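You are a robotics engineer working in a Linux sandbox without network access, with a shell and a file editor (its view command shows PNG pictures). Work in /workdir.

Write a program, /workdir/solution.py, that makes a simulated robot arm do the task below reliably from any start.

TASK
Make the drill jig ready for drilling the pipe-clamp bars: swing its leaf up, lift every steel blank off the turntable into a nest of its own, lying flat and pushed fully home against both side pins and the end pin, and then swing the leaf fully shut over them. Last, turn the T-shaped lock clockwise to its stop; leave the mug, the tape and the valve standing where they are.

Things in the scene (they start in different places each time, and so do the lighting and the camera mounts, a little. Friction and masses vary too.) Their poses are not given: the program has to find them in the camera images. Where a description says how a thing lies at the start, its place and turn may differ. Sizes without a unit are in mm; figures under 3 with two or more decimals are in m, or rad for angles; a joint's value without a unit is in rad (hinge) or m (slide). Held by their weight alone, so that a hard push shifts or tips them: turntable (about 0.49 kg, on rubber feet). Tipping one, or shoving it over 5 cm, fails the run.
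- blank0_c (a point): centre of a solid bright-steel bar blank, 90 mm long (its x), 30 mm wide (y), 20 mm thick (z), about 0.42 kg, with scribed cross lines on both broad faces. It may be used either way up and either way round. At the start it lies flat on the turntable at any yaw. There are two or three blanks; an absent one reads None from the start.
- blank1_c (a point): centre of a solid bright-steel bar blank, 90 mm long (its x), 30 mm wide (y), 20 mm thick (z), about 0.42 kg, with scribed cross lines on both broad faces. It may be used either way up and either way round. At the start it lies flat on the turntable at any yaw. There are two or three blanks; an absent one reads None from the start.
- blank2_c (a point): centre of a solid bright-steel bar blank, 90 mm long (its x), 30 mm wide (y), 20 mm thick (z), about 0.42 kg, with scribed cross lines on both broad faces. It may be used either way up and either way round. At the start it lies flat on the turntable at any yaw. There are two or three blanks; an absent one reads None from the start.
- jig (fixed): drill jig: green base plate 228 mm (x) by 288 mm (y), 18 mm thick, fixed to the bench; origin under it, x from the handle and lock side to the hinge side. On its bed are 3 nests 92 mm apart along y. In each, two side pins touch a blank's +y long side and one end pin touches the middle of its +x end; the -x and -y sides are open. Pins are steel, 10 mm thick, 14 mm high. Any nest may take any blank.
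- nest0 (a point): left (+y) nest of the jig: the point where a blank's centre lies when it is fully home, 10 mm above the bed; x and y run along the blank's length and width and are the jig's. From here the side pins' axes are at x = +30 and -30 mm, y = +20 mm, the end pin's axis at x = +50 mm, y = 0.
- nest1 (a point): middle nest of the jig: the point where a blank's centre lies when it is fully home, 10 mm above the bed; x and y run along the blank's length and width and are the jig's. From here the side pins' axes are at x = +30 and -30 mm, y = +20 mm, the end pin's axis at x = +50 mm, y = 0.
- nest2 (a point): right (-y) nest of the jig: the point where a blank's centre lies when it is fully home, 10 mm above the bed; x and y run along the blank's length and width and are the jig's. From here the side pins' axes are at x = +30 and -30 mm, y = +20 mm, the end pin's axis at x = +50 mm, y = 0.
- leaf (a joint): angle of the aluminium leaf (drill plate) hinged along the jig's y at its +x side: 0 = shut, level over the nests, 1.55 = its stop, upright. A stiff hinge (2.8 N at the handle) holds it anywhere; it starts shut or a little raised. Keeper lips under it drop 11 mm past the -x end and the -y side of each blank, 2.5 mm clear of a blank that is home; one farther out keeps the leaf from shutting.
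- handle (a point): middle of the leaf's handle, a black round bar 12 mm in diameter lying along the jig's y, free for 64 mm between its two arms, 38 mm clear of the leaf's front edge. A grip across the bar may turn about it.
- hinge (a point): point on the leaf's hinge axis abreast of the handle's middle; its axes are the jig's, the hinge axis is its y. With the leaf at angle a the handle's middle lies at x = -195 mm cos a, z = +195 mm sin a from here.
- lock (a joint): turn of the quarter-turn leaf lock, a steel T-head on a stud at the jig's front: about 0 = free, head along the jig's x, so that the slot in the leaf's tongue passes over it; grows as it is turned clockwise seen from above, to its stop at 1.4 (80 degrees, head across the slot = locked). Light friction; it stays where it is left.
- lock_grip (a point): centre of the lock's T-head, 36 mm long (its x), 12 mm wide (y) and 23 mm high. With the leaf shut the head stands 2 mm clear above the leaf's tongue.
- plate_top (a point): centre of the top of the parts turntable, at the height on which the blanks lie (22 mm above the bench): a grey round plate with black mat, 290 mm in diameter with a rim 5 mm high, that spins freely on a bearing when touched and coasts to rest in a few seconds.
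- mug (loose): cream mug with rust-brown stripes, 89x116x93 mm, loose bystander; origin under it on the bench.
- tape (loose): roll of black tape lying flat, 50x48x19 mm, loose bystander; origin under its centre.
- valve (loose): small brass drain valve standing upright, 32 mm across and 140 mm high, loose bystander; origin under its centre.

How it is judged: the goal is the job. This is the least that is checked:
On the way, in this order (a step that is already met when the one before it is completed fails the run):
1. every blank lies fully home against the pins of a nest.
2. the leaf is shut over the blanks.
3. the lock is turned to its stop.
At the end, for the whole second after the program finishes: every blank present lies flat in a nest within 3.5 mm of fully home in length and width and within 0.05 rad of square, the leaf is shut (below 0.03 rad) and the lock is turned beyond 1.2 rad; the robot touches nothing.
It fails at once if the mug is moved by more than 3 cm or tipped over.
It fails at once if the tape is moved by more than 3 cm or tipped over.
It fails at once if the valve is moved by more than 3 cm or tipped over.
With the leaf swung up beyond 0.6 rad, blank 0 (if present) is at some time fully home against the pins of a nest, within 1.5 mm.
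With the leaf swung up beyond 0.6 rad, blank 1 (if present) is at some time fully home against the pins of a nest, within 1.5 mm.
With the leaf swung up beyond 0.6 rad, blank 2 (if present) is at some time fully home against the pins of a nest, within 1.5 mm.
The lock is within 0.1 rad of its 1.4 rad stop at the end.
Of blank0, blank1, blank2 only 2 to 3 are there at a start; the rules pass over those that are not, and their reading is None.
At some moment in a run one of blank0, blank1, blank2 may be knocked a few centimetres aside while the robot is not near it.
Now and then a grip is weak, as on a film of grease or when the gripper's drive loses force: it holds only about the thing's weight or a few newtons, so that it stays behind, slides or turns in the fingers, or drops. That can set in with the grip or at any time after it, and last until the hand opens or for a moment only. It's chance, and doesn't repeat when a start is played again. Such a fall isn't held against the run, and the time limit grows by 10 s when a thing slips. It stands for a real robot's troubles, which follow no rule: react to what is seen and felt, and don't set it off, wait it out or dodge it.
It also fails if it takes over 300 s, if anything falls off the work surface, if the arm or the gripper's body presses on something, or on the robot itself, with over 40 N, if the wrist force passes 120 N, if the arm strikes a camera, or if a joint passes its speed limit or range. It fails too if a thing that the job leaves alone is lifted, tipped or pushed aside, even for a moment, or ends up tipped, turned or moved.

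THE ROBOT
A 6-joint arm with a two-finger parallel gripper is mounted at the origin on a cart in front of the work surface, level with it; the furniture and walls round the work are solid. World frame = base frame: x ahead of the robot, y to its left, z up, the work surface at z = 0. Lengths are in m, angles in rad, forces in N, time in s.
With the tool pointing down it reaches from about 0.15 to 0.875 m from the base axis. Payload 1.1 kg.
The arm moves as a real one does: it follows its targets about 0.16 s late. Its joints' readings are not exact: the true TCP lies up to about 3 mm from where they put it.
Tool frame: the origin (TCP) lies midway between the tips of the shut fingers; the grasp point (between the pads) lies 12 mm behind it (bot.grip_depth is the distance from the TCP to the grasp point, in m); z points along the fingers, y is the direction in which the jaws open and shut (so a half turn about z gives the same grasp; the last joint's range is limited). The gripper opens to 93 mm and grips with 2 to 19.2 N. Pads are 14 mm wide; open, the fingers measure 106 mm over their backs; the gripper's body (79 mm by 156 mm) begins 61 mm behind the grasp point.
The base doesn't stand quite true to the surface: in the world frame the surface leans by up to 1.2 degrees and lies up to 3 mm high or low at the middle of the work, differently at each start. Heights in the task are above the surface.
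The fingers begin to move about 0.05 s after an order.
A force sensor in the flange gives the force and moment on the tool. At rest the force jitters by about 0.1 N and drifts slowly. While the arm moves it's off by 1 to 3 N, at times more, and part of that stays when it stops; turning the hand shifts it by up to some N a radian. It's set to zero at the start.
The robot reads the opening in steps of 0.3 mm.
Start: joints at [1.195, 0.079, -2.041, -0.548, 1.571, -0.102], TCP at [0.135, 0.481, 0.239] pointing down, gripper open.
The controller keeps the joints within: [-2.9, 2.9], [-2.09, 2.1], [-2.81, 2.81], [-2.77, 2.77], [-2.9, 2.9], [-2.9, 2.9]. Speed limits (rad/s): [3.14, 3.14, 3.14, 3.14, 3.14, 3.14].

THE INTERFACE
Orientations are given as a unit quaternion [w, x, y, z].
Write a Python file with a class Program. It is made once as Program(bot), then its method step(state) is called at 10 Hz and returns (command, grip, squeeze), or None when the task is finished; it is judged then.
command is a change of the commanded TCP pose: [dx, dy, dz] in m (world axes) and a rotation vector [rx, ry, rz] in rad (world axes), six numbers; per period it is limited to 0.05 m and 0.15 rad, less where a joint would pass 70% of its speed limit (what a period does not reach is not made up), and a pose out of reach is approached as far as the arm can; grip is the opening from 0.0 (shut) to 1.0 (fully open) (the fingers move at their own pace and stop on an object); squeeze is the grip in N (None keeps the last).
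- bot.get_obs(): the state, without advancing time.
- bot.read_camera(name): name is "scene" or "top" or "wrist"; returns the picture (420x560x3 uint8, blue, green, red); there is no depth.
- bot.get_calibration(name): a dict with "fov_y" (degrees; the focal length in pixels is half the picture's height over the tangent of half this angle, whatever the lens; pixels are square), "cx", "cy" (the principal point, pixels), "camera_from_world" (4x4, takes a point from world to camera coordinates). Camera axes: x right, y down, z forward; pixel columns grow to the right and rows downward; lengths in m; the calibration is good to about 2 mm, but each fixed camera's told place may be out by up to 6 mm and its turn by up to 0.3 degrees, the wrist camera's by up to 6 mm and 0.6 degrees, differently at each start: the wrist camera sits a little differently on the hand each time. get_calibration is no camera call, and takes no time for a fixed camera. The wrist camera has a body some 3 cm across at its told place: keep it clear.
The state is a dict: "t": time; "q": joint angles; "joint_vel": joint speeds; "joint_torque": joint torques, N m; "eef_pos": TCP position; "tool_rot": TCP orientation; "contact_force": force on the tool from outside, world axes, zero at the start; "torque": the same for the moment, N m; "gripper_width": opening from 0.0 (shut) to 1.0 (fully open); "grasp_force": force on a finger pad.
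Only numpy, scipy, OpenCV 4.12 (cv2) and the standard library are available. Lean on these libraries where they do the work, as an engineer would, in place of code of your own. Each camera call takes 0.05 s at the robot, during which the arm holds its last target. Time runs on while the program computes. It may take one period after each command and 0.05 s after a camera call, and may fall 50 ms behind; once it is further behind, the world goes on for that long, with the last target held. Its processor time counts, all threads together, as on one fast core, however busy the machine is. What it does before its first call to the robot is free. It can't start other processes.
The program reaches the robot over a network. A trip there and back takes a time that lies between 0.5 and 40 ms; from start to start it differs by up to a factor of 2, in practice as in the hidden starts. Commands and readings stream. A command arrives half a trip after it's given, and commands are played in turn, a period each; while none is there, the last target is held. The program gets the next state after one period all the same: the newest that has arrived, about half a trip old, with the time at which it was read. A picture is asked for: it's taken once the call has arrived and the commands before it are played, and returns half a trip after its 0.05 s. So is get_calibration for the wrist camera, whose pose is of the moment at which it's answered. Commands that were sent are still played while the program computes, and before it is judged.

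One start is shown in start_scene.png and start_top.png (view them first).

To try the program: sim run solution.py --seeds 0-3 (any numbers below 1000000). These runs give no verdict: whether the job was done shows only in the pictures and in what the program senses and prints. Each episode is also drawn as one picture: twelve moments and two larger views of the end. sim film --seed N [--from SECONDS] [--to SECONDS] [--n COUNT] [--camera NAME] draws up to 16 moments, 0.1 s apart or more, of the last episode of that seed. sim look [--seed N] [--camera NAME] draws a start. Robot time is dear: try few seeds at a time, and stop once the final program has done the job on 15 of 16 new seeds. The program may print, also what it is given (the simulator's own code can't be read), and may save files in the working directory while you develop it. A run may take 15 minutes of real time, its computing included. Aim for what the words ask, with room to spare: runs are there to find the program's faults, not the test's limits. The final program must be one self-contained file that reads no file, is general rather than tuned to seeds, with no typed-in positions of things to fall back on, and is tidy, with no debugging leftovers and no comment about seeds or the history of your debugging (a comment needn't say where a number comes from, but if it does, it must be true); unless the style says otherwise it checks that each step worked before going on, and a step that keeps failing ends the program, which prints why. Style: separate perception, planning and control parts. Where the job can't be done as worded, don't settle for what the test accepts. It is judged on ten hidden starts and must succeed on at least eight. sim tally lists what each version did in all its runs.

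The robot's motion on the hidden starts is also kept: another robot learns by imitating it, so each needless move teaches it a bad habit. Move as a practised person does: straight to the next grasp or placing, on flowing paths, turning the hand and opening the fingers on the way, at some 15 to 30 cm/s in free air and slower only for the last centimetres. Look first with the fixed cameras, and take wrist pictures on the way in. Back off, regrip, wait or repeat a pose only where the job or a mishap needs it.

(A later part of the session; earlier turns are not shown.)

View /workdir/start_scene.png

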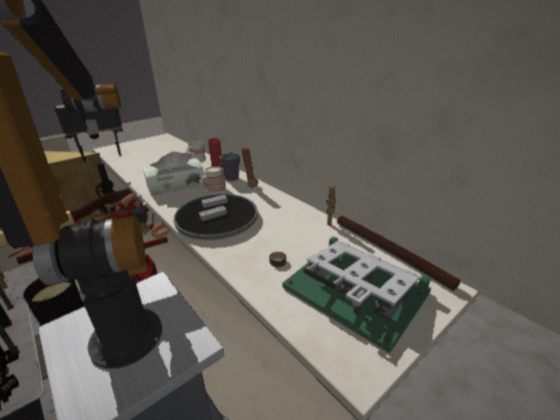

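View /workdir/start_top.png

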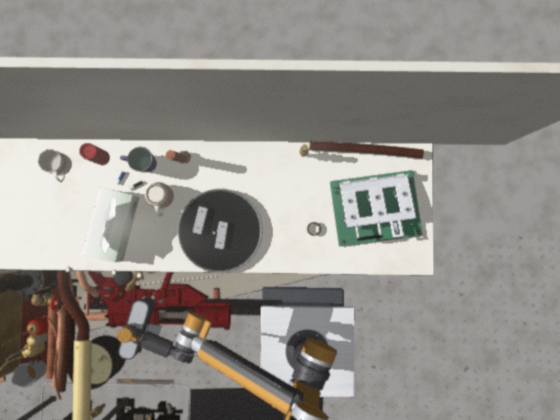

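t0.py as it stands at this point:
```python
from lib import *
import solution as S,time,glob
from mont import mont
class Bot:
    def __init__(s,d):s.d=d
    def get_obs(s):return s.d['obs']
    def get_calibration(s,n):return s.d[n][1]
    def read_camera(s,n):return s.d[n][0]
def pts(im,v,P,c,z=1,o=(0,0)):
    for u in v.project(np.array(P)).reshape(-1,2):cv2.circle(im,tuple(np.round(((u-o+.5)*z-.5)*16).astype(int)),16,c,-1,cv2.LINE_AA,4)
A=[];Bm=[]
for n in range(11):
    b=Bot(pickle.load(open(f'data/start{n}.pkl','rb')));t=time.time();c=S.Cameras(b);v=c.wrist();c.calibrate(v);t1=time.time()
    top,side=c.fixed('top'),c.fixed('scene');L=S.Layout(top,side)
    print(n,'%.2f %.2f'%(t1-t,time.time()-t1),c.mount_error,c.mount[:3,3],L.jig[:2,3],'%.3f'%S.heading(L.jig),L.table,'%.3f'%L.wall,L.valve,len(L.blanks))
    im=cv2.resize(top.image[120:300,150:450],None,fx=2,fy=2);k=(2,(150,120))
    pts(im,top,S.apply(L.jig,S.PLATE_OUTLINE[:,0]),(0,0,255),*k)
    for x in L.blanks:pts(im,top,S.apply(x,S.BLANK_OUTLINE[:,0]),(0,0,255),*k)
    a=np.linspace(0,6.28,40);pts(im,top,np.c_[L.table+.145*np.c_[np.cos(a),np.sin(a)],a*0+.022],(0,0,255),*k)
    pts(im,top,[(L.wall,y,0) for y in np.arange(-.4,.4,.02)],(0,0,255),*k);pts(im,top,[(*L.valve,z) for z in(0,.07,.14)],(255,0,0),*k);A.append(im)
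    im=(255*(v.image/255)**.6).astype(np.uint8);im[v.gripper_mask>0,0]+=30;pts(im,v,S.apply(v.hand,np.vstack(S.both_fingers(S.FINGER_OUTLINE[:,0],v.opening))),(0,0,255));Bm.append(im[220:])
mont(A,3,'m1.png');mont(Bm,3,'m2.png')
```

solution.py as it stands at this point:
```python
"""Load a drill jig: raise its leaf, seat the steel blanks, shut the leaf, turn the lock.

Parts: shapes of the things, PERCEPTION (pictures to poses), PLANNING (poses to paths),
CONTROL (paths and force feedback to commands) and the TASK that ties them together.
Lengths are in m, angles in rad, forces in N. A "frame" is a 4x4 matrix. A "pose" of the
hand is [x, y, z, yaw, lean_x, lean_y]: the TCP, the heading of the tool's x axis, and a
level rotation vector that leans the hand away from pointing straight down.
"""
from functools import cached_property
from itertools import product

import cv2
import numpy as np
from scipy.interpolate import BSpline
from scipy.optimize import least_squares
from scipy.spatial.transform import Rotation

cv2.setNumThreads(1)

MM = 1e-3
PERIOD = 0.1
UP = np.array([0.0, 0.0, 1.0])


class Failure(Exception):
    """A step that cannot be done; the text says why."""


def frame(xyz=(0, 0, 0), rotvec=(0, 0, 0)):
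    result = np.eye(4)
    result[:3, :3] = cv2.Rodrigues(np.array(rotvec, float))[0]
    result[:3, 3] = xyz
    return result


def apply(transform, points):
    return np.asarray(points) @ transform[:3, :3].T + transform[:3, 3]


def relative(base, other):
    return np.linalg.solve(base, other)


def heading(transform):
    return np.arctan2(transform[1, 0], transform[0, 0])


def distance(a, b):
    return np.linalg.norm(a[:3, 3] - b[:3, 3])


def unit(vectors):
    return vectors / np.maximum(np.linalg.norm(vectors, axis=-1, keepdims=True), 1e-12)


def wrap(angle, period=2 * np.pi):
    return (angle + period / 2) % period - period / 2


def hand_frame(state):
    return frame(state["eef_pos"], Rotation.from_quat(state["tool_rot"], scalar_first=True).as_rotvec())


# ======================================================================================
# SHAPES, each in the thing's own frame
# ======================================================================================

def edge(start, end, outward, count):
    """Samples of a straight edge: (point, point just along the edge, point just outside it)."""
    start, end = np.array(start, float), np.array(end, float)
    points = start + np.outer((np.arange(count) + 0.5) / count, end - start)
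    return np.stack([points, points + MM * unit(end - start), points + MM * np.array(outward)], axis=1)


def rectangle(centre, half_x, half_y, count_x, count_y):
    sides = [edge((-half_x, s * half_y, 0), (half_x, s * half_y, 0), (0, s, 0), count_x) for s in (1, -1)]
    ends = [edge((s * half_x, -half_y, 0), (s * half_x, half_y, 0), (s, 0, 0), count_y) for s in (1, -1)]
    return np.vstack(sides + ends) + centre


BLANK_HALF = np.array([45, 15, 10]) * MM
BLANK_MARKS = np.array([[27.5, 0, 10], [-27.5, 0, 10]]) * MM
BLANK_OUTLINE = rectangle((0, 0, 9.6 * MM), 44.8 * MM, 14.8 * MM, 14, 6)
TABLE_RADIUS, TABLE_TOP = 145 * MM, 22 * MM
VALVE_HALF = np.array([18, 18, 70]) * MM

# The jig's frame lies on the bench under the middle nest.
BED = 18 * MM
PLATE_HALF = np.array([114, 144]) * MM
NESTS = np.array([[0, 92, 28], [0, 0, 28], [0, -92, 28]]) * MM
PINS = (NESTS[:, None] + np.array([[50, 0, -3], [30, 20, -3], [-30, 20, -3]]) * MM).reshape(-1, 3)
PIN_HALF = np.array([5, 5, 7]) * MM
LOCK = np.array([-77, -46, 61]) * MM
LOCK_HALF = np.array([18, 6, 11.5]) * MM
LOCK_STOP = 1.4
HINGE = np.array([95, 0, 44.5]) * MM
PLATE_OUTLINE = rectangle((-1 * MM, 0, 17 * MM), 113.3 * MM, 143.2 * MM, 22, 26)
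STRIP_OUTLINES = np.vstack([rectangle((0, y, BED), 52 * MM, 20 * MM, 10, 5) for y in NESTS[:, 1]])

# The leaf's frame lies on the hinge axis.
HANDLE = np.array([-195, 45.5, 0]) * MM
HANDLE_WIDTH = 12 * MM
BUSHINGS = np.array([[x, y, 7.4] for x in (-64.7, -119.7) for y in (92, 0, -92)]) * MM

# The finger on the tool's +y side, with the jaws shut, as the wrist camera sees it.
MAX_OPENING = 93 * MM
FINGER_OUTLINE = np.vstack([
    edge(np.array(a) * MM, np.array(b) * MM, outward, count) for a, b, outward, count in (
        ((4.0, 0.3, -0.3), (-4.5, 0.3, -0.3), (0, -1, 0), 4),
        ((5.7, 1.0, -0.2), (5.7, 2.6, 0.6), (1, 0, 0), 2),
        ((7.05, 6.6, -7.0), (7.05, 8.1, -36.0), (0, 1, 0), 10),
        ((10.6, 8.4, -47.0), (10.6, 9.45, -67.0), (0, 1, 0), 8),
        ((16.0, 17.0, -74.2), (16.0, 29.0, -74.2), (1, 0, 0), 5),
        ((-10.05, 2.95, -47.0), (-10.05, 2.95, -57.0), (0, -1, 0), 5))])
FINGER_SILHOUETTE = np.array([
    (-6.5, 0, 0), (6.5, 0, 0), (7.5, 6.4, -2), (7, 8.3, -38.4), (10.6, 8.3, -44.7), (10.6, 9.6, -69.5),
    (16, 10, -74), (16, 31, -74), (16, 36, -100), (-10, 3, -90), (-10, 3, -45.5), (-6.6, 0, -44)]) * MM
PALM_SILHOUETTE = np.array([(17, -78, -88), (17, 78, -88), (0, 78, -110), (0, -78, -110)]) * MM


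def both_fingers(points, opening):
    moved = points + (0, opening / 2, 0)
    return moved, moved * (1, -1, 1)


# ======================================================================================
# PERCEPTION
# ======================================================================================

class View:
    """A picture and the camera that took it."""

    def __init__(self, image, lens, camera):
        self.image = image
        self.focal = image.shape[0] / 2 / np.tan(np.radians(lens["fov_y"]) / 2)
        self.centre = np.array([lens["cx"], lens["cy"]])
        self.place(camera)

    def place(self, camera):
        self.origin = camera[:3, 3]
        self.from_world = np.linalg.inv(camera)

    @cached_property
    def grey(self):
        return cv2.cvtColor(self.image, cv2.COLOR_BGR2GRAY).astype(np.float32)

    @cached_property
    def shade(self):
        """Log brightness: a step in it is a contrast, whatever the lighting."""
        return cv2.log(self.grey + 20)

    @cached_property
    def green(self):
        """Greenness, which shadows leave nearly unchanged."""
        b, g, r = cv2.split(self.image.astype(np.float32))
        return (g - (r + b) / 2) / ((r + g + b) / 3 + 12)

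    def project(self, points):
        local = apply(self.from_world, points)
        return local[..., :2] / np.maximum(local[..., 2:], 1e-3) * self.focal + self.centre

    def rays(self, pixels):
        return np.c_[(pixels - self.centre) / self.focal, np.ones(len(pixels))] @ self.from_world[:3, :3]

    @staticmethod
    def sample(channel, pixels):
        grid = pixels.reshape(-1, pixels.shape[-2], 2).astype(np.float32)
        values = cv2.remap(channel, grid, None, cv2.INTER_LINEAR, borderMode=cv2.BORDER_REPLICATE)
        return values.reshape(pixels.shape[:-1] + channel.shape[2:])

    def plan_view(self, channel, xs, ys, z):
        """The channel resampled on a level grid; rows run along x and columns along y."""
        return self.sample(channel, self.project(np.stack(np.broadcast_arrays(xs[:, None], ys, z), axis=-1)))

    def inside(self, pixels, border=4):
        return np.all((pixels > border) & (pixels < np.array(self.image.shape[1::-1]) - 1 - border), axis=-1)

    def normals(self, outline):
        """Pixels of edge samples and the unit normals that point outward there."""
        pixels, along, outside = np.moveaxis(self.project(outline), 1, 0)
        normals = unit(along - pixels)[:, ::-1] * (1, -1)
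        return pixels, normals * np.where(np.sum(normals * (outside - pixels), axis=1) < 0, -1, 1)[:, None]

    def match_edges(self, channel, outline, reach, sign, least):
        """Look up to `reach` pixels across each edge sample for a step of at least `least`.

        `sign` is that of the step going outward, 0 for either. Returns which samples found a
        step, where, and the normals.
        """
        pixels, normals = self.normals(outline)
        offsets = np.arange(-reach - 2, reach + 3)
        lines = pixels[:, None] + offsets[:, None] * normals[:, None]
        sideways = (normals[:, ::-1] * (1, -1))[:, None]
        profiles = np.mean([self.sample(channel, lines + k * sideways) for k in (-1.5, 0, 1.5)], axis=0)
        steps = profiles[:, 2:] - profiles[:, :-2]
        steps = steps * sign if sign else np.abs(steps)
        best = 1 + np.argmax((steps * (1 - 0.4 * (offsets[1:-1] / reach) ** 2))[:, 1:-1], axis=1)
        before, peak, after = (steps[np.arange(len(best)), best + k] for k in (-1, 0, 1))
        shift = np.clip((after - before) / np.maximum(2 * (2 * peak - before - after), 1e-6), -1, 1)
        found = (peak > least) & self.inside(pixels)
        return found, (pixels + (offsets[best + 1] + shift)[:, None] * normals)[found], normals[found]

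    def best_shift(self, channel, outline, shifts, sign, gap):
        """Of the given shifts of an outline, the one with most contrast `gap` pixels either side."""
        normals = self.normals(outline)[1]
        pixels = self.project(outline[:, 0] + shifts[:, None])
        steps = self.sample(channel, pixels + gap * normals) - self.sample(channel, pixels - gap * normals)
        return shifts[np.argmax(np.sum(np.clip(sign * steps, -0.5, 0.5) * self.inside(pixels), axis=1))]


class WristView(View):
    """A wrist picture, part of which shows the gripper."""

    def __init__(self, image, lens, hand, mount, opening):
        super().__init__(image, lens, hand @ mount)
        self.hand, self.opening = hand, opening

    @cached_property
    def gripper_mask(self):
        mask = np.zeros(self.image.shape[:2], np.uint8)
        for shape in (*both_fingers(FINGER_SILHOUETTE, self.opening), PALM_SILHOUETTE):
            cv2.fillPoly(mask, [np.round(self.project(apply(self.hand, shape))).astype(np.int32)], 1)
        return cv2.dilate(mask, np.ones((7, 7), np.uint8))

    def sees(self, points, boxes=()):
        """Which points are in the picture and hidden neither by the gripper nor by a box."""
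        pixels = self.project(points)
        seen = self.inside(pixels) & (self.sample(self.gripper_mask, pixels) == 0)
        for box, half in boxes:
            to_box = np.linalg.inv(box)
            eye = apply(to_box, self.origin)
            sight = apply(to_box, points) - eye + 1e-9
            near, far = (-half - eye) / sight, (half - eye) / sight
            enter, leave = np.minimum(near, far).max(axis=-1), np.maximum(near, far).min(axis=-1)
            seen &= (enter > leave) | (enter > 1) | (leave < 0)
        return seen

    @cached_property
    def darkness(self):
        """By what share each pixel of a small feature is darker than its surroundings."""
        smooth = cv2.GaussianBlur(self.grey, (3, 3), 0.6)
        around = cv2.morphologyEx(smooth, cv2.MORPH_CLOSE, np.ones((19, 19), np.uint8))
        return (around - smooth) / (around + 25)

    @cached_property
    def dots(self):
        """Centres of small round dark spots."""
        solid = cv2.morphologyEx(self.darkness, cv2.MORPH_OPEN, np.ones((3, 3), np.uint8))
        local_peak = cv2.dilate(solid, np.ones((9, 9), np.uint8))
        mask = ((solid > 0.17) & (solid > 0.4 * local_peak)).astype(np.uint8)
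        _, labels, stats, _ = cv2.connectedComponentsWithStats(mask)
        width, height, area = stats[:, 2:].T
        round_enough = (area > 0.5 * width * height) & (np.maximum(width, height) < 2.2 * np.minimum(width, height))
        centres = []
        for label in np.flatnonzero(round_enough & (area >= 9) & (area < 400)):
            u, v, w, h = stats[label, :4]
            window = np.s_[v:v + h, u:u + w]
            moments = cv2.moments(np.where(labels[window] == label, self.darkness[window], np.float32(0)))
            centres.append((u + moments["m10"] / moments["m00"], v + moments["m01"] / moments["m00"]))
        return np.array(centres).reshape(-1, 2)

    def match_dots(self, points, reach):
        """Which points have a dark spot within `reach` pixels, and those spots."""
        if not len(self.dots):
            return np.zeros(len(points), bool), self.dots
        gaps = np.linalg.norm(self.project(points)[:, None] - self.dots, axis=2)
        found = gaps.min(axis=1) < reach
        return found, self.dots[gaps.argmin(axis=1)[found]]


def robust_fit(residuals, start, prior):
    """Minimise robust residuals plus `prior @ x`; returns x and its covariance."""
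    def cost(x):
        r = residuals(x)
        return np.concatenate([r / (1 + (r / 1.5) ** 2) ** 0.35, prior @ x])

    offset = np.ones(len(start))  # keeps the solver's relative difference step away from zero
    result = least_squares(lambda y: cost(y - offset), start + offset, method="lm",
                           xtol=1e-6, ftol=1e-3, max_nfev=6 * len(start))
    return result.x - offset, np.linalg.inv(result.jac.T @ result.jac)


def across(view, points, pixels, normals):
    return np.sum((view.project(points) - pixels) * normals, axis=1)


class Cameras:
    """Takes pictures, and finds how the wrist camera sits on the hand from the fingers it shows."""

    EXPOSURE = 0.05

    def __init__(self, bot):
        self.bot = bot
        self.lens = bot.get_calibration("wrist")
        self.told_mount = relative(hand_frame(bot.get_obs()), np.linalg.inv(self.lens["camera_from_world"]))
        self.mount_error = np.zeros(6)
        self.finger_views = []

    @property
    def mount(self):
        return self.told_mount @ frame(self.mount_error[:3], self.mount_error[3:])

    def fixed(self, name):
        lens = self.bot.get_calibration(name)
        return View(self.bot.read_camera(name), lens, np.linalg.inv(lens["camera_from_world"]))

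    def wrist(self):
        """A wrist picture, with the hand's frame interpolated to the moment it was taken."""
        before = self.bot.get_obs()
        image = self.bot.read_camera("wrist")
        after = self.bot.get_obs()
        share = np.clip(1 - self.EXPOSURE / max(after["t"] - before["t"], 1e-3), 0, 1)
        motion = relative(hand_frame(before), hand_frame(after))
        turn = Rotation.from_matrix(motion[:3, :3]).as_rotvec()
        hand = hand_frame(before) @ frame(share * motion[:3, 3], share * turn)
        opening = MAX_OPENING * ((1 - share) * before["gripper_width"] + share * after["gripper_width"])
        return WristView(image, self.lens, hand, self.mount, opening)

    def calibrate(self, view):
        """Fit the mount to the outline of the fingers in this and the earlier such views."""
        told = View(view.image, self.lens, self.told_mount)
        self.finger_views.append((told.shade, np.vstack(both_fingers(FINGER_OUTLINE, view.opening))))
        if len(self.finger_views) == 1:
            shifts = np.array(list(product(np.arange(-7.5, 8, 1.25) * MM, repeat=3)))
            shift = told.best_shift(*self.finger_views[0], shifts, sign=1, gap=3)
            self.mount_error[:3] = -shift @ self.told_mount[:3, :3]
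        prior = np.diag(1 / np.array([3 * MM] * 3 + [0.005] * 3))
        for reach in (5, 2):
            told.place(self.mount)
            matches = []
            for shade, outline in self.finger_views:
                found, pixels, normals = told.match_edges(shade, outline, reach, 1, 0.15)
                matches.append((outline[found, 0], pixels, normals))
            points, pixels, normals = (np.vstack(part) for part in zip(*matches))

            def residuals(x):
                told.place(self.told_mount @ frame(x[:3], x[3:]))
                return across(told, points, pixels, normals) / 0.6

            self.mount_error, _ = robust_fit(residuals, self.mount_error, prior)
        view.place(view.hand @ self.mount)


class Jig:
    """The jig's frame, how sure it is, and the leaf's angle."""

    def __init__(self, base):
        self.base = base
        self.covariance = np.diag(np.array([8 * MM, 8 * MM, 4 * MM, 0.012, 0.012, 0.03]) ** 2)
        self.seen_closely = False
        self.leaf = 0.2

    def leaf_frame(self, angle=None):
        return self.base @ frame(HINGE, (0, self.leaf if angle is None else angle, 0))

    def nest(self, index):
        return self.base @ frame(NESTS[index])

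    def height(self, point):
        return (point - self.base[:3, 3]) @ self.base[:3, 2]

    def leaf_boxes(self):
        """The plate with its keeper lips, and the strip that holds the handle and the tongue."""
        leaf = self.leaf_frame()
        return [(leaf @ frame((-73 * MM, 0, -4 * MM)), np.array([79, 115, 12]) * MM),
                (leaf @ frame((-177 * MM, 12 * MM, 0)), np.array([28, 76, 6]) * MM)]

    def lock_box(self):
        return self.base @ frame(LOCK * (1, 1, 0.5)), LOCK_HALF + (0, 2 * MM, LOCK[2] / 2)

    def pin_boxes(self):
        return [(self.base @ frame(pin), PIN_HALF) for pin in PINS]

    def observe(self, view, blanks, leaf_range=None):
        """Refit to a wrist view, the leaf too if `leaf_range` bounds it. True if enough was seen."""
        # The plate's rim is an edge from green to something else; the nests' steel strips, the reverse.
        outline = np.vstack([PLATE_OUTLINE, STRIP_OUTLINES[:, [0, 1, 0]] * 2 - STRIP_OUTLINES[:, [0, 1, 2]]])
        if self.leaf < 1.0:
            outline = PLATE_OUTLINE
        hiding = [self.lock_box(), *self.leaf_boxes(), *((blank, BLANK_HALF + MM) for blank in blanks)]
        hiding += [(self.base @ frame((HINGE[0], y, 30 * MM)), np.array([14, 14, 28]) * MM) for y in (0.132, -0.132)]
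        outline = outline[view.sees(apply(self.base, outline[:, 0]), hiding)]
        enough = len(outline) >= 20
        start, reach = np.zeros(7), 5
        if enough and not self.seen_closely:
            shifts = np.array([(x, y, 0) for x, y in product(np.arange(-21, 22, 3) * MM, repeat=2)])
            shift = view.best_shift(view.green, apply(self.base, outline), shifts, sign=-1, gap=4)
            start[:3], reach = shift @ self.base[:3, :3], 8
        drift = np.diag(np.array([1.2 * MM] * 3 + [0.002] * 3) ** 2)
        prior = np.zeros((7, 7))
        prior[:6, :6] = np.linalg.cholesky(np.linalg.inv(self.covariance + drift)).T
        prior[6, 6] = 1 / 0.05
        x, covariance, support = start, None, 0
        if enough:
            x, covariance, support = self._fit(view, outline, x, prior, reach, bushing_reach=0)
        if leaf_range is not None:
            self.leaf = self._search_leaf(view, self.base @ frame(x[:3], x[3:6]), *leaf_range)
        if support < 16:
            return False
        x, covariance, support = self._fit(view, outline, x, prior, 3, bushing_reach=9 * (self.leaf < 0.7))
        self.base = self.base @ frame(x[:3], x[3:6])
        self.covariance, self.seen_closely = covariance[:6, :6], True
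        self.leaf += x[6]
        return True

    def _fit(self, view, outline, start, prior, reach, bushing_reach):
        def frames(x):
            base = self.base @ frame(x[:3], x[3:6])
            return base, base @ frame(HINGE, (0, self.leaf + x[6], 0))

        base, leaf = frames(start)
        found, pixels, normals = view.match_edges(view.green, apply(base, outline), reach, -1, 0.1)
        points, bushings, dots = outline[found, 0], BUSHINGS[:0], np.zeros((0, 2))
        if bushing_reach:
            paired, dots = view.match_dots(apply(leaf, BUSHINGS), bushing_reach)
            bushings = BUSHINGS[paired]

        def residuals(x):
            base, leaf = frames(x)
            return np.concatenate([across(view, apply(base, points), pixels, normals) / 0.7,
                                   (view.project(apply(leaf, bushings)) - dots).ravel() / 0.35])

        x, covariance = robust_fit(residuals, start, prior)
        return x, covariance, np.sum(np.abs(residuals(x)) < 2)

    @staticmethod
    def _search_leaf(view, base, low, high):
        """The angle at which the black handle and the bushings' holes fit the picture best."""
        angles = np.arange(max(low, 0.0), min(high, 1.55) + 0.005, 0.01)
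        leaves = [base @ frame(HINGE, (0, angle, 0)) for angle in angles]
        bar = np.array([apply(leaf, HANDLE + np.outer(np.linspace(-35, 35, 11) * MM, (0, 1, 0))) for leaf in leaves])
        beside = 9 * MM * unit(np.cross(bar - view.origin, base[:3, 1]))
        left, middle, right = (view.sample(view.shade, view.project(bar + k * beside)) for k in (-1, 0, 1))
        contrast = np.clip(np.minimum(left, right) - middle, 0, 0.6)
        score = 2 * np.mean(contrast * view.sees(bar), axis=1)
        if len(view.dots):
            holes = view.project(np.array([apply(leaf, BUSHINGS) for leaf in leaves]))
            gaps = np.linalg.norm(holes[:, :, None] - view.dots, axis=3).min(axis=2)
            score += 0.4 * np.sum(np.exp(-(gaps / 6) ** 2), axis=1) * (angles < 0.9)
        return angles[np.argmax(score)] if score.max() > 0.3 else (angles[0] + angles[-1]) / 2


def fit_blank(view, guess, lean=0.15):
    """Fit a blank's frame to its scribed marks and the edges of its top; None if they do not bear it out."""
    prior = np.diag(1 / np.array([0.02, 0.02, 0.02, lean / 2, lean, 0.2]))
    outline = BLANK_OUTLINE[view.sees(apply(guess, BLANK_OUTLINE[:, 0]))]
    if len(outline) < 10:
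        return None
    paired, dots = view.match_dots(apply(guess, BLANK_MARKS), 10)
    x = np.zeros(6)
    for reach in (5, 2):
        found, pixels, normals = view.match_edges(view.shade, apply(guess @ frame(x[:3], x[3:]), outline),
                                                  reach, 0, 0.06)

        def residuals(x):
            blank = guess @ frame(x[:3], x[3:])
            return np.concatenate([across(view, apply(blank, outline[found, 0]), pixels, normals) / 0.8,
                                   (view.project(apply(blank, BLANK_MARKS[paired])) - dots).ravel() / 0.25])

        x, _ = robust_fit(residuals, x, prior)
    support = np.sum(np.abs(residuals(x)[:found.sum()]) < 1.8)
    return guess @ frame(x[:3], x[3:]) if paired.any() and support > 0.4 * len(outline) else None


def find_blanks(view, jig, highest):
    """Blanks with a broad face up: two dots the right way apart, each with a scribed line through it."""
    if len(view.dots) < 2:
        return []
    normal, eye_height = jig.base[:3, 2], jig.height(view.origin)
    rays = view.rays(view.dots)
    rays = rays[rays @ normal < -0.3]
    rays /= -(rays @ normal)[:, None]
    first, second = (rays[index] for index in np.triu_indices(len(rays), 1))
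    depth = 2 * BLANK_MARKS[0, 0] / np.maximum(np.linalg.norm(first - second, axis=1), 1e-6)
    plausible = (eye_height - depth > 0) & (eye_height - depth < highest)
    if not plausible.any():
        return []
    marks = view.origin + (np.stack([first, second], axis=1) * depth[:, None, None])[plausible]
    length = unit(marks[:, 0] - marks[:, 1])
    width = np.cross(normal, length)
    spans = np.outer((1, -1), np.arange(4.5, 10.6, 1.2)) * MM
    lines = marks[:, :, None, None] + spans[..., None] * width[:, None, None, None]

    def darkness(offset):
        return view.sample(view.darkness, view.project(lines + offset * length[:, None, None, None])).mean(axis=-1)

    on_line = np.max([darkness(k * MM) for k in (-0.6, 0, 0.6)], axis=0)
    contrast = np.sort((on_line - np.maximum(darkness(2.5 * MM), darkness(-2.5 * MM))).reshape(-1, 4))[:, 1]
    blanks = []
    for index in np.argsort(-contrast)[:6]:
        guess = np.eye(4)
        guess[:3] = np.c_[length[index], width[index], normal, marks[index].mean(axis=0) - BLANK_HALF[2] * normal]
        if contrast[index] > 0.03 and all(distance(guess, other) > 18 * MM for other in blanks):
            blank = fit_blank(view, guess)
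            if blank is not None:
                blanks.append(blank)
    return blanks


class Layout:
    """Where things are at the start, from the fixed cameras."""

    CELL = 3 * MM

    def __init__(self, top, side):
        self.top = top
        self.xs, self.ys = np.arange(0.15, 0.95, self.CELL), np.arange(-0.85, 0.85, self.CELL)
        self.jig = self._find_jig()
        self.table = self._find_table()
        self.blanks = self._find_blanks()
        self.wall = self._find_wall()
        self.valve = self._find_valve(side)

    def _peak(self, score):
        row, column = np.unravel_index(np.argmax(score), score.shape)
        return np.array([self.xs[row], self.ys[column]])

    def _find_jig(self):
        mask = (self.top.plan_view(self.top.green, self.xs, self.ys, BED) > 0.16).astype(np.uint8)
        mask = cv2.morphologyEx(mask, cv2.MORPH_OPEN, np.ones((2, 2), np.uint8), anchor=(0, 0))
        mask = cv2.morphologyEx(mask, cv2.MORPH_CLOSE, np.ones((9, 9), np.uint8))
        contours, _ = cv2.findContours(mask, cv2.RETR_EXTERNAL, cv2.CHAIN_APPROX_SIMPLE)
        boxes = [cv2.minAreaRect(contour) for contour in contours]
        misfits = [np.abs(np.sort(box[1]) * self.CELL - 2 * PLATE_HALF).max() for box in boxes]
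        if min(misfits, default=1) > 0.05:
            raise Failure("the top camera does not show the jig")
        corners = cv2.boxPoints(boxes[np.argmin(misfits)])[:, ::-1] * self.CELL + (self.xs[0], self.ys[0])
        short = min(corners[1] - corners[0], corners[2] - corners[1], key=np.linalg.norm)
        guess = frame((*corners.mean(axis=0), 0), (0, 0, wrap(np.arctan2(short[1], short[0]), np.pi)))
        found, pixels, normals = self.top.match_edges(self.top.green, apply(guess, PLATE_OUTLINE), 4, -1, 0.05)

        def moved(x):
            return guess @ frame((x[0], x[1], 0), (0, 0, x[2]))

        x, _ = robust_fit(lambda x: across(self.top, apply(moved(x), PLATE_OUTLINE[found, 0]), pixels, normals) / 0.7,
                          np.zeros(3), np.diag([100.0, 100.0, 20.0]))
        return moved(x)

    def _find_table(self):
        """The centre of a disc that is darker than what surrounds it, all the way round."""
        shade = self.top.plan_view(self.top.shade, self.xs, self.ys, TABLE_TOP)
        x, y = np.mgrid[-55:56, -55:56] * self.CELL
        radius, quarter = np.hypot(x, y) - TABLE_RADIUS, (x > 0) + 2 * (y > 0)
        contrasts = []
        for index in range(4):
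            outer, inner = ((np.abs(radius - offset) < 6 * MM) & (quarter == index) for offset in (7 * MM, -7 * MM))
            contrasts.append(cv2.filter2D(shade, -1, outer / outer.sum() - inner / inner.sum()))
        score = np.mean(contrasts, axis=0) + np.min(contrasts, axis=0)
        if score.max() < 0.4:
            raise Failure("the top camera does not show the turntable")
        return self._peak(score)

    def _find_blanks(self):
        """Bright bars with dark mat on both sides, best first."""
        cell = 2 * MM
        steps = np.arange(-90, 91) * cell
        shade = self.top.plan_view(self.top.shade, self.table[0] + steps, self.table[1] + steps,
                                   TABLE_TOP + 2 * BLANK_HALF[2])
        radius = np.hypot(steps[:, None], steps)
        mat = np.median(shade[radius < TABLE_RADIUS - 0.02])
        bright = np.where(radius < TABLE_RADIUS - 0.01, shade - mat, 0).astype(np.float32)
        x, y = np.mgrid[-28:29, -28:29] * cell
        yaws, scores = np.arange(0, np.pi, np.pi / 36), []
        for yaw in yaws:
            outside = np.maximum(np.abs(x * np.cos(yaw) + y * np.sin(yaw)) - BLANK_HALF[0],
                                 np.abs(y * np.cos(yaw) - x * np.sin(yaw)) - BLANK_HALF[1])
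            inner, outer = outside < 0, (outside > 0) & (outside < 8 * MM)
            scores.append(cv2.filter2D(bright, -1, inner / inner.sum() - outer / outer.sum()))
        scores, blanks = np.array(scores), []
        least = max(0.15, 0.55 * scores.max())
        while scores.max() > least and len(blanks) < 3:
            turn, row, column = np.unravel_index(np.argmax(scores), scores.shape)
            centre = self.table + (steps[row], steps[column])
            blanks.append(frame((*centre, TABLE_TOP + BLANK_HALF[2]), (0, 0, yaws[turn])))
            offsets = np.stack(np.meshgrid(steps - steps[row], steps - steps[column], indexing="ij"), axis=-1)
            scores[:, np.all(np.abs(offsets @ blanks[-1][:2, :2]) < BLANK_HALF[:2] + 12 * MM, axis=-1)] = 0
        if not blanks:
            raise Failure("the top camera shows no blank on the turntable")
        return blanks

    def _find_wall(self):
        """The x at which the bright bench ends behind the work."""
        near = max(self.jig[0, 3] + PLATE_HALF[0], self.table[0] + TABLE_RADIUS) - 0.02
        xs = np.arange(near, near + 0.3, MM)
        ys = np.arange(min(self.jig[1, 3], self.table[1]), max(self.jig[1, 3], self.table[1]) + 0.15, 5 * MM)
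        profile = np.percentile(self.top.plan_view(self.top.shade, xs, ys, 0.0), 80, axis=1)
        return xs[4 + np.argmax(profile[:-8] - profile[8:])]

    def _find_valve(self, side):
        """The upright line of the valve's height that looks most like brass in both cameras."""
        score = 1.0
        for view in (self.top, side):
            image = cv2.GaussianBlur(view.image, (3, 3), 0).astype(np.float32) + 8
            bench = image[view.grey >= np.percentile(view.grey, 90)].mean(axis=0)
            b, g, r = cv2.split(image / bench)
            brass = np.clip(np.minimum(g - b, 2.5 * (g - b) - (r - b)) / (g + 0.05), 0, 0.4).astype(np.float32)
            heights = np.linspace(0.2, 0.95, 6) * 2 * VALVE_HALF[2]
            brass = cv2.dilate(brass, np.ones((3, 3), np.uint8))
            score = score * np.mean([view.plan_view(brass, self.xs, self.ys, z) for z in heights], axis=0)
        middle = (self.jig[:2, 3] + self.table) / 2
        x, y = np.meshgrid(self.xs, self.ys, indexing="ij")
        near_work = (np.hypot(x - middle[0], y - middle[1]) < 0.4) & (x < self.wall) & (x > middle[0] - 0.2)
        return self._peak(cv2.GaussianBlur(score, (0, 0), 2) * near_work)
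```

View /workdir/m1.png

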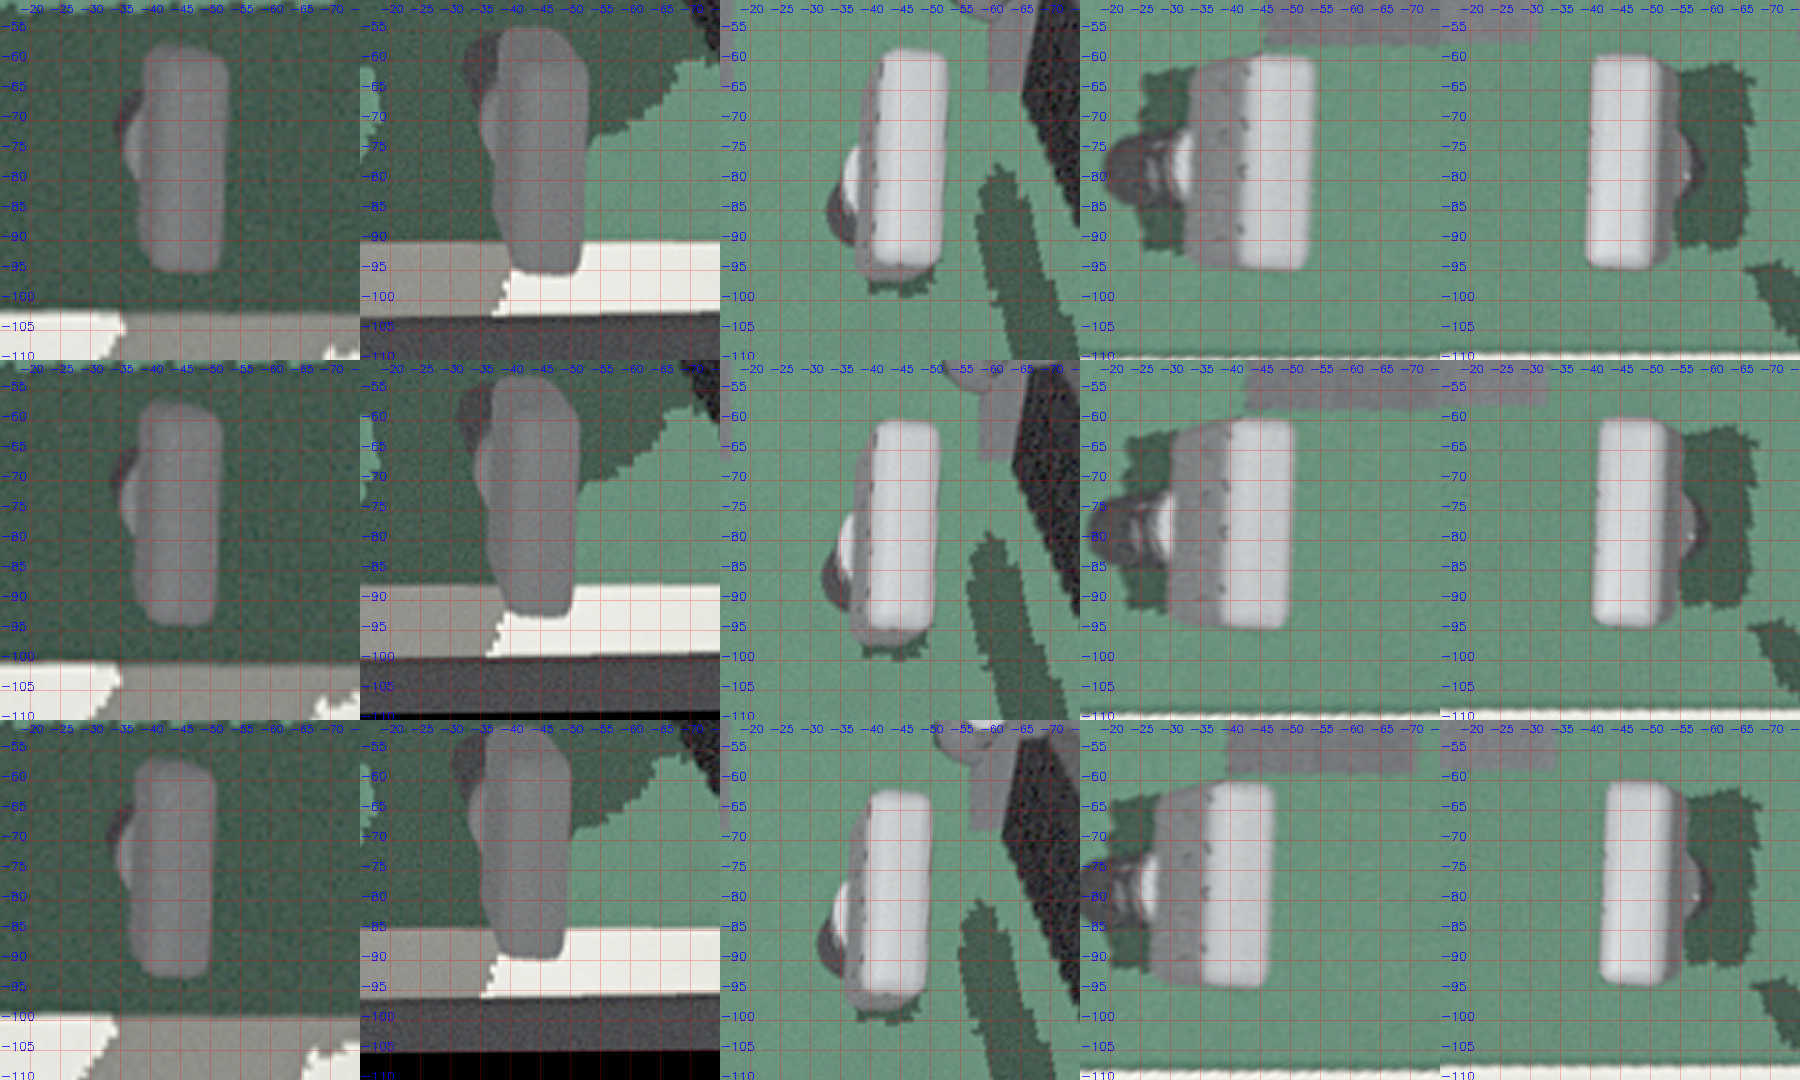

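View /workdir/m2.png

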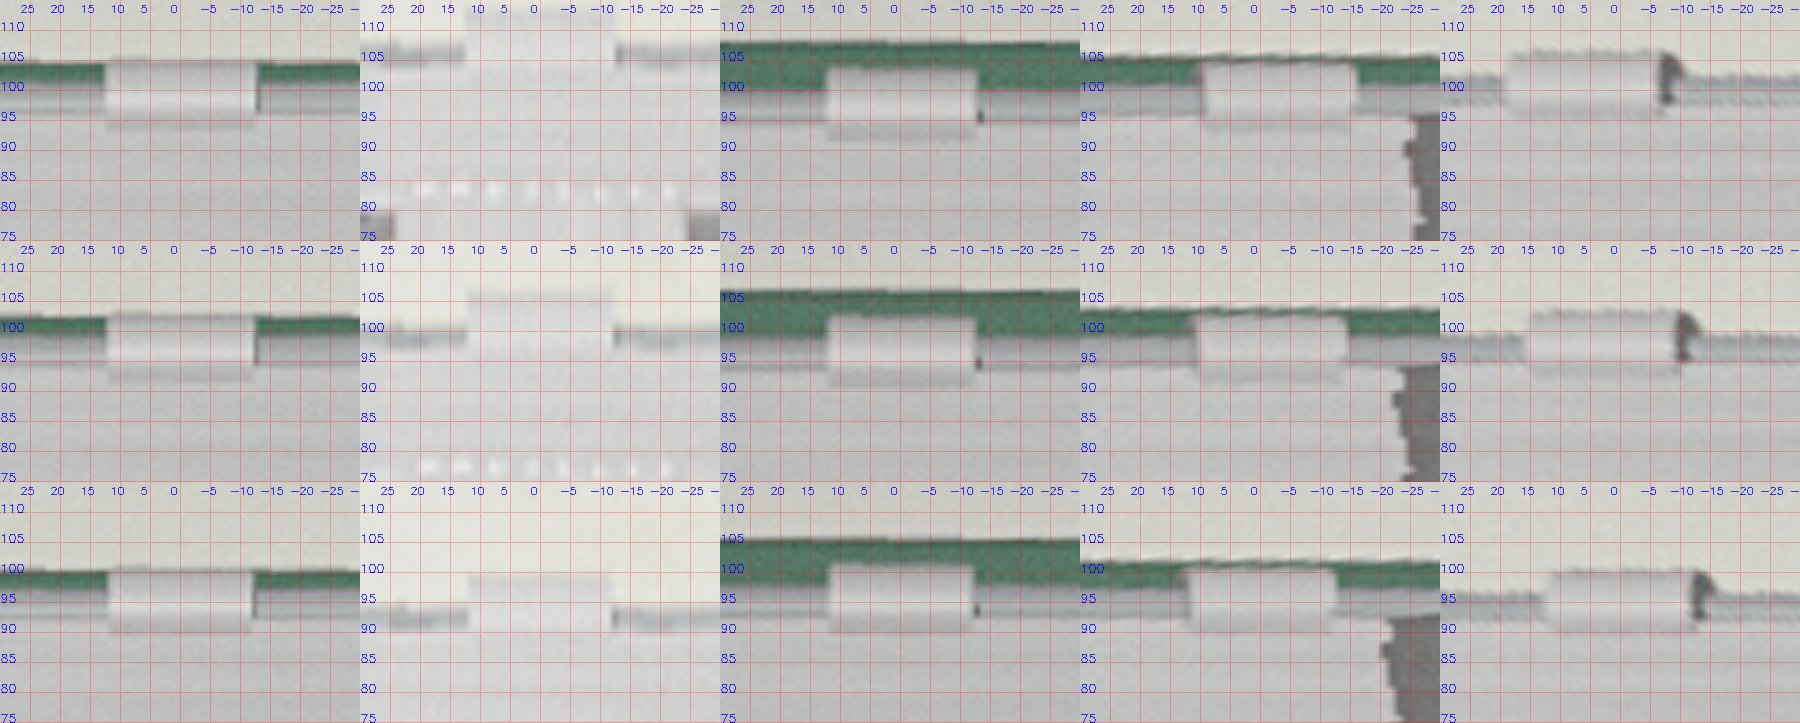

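```bash
cd /workdir; python3 - <<'E'
s=open('solution.py').read()
a=s.index("        mask = (self.top.plan_view(self.top.green");b=s.index("        found, pixels, normals = self.top.match_edges")
s=s[:a]+'''        """A rectangle of the plate's size that is green just inside its rim and not outside."""
        green = np.clip(self.top.plan_view(self.top.green, self.xs, self.ys, BED), 0, 0.3)
        yaws = np.arange(-0.8, 0.81, 0.04)
        scores = [cv2.filter2D(green, -1, rectangle_kernel(PLATE_HALF, yaw, self.CELL, 20 * MM, 12 * MM))
                  for yaw in yaws]
        best = np.argmax([score.max() for score in scores])
        if scores[best].max() < 0.06:
            raise Failure("the top camera does not show the jig")
        guess = frame((*self._peak(scores[best]), 0), (0, 0, yaws[best]))
'''+s[b:]
a=s.index("        x, y = np.mgrid[-28:29");b=s.index("        least = max(0.15")
s=s[:a]+'''        yaws, blanks = np.arange(0, np.pi, np.pi / 36), []
        scores = np.array([cv2.filter2D(bright, -1, rectangle_kernel(BLANK_HALF, yaw, cell, 15 * MM, 8 * MM))
                           for yaw in yaws])
'''+s[b:]
s=s.replace('''class Layout:''','''def rectangle_kernel(half, yaw, cell, inward, outward):
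    """A filter giving the mean over a band inside a rectangle's rim less that over a band outside."""
    size = int((np.hypot(half[0], half[1]) + outward) / cell) + 1
    x, y = np.mgrid[-size:size + 1, -size:size + 1] * cell
    beyond = np.maximum(np.abs(x * np.cos(yaw) + y * np.sin(yaw)) - half[0],
                        np.abs(y * np.cos(yaw) - x * np.sin(yaw)) - half[1])
    inner, outer = (beyond < 0) & (beyond > -inward), (beyond > 0) & (beyond < outward)
    return inner / inner.sum() - outer / outer.sum()


class Layout:''')
open('solution.py','w').write(s)
E
python3 t0.py
```

View /workdir/m1.png

View /workdir/m2.png

```text
0 0.02 0.45 [-0.0035 -0.0042  0.0011  0.0026  0.0044  0.0052] [ 0.0683  0.0042 -0.1406] [ 0.4849 -0.244 ] -0.199 [0.519 0.14 ] 0.724 [ 0.669 -0.007] 3
1 0.02 0.42 [-0.0036 -0.0072 -0.0071 -0.0047  0.0005  0.0055] [ 0.0732  0.0042 -0.1477] [ 0.5138 -0.1595] -0.166 [0.549 0.182] 0.728 [0.675 0.02 ] 3
2 0.02 0.42 [ 0.0004 -0.0056 -0.0046 -0.0047  0.0064  0.009 ] [ 0.071   0.0082 -0.1458] [0.465  0.2454] 0.179 [ 0.492 -0.13 ] 0.715 [0.657 0.035] 2
3 0.02 0.43 [ 0.0008 -0.0051 -0.0088  0.0001  0.0049  0.0147] [ 0.0715  0.0086 -0.15  ] [ 0.4805 -0.191 ] -0.141 [0.486 0.194] 0.720 [0.651 0.017] 2
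4 0.02 0.44 [-0.0007  0.002  -0.0042  0.0036 -0.0006  0.008 ] [ 0.0636  0.0071 -0.1471] [ 0.4856 -0.215 ] -0.173 [0.462 0.179] 0.713 [0.63  0.017] 3
5 0.03 0.43 [-0.0044 -0.0071 -0.0089 -0.0041 -0.0009  0.0057] [ 0.0736  0.0034 -0.1495] [ 0.4851 -0.186 ] -0.186 [0.465 0.278] 0.711 [ 0.648 -0.031] 3
6 0.02 0.44 [0.0037 0.0002 0.0036 0.0084 0.0045 0.0001] [ 0.0634  0.0114 -0.1391] [ 0.4932 -0.1625] -0.182 [0.51 0.17] 0.719 [0.66  0.014] 2
7 0.02 0.43 [-0.0038 -0.0024  0.0029 -0.0048 -0.0034 -0.0047] [ 0.0661  0.0039 -0.1391] [0.544  0.2483] -0.098 [ 0.423 -0.178] 0.727 [0.675 0.023] 2
8 0.02 0.42 [ 0.0014 -0.0033  0.0001 -0.0065  0.0018 -0.0074] [ 0.0677  0.0092 -0.1417] [0.4921 0.2355] -0.175 [ 0.402 -0.295] 0.725 [0.639 0.029] 2
9 0.02 0.44 [-0.0044 -0.003  -0.0023 -0.0015  0.0059  0.0031] [ 0.068   0.0033 -0.144 ] [0.4969 0.1693] 0.010 [ 0.441 -0.214] 0.719 [0.657 0.002] 3
10 0.02 0.43 [-0.006  -0.007   0.0002 -0.0144  0.0127 -0.0038] [ 0.0712  0.0018 -0.1406] [ 0.4915 -0.257 ] -0.158 [0.498 0.308] 0.724 [ 0.651 -0.01 ] 3
```

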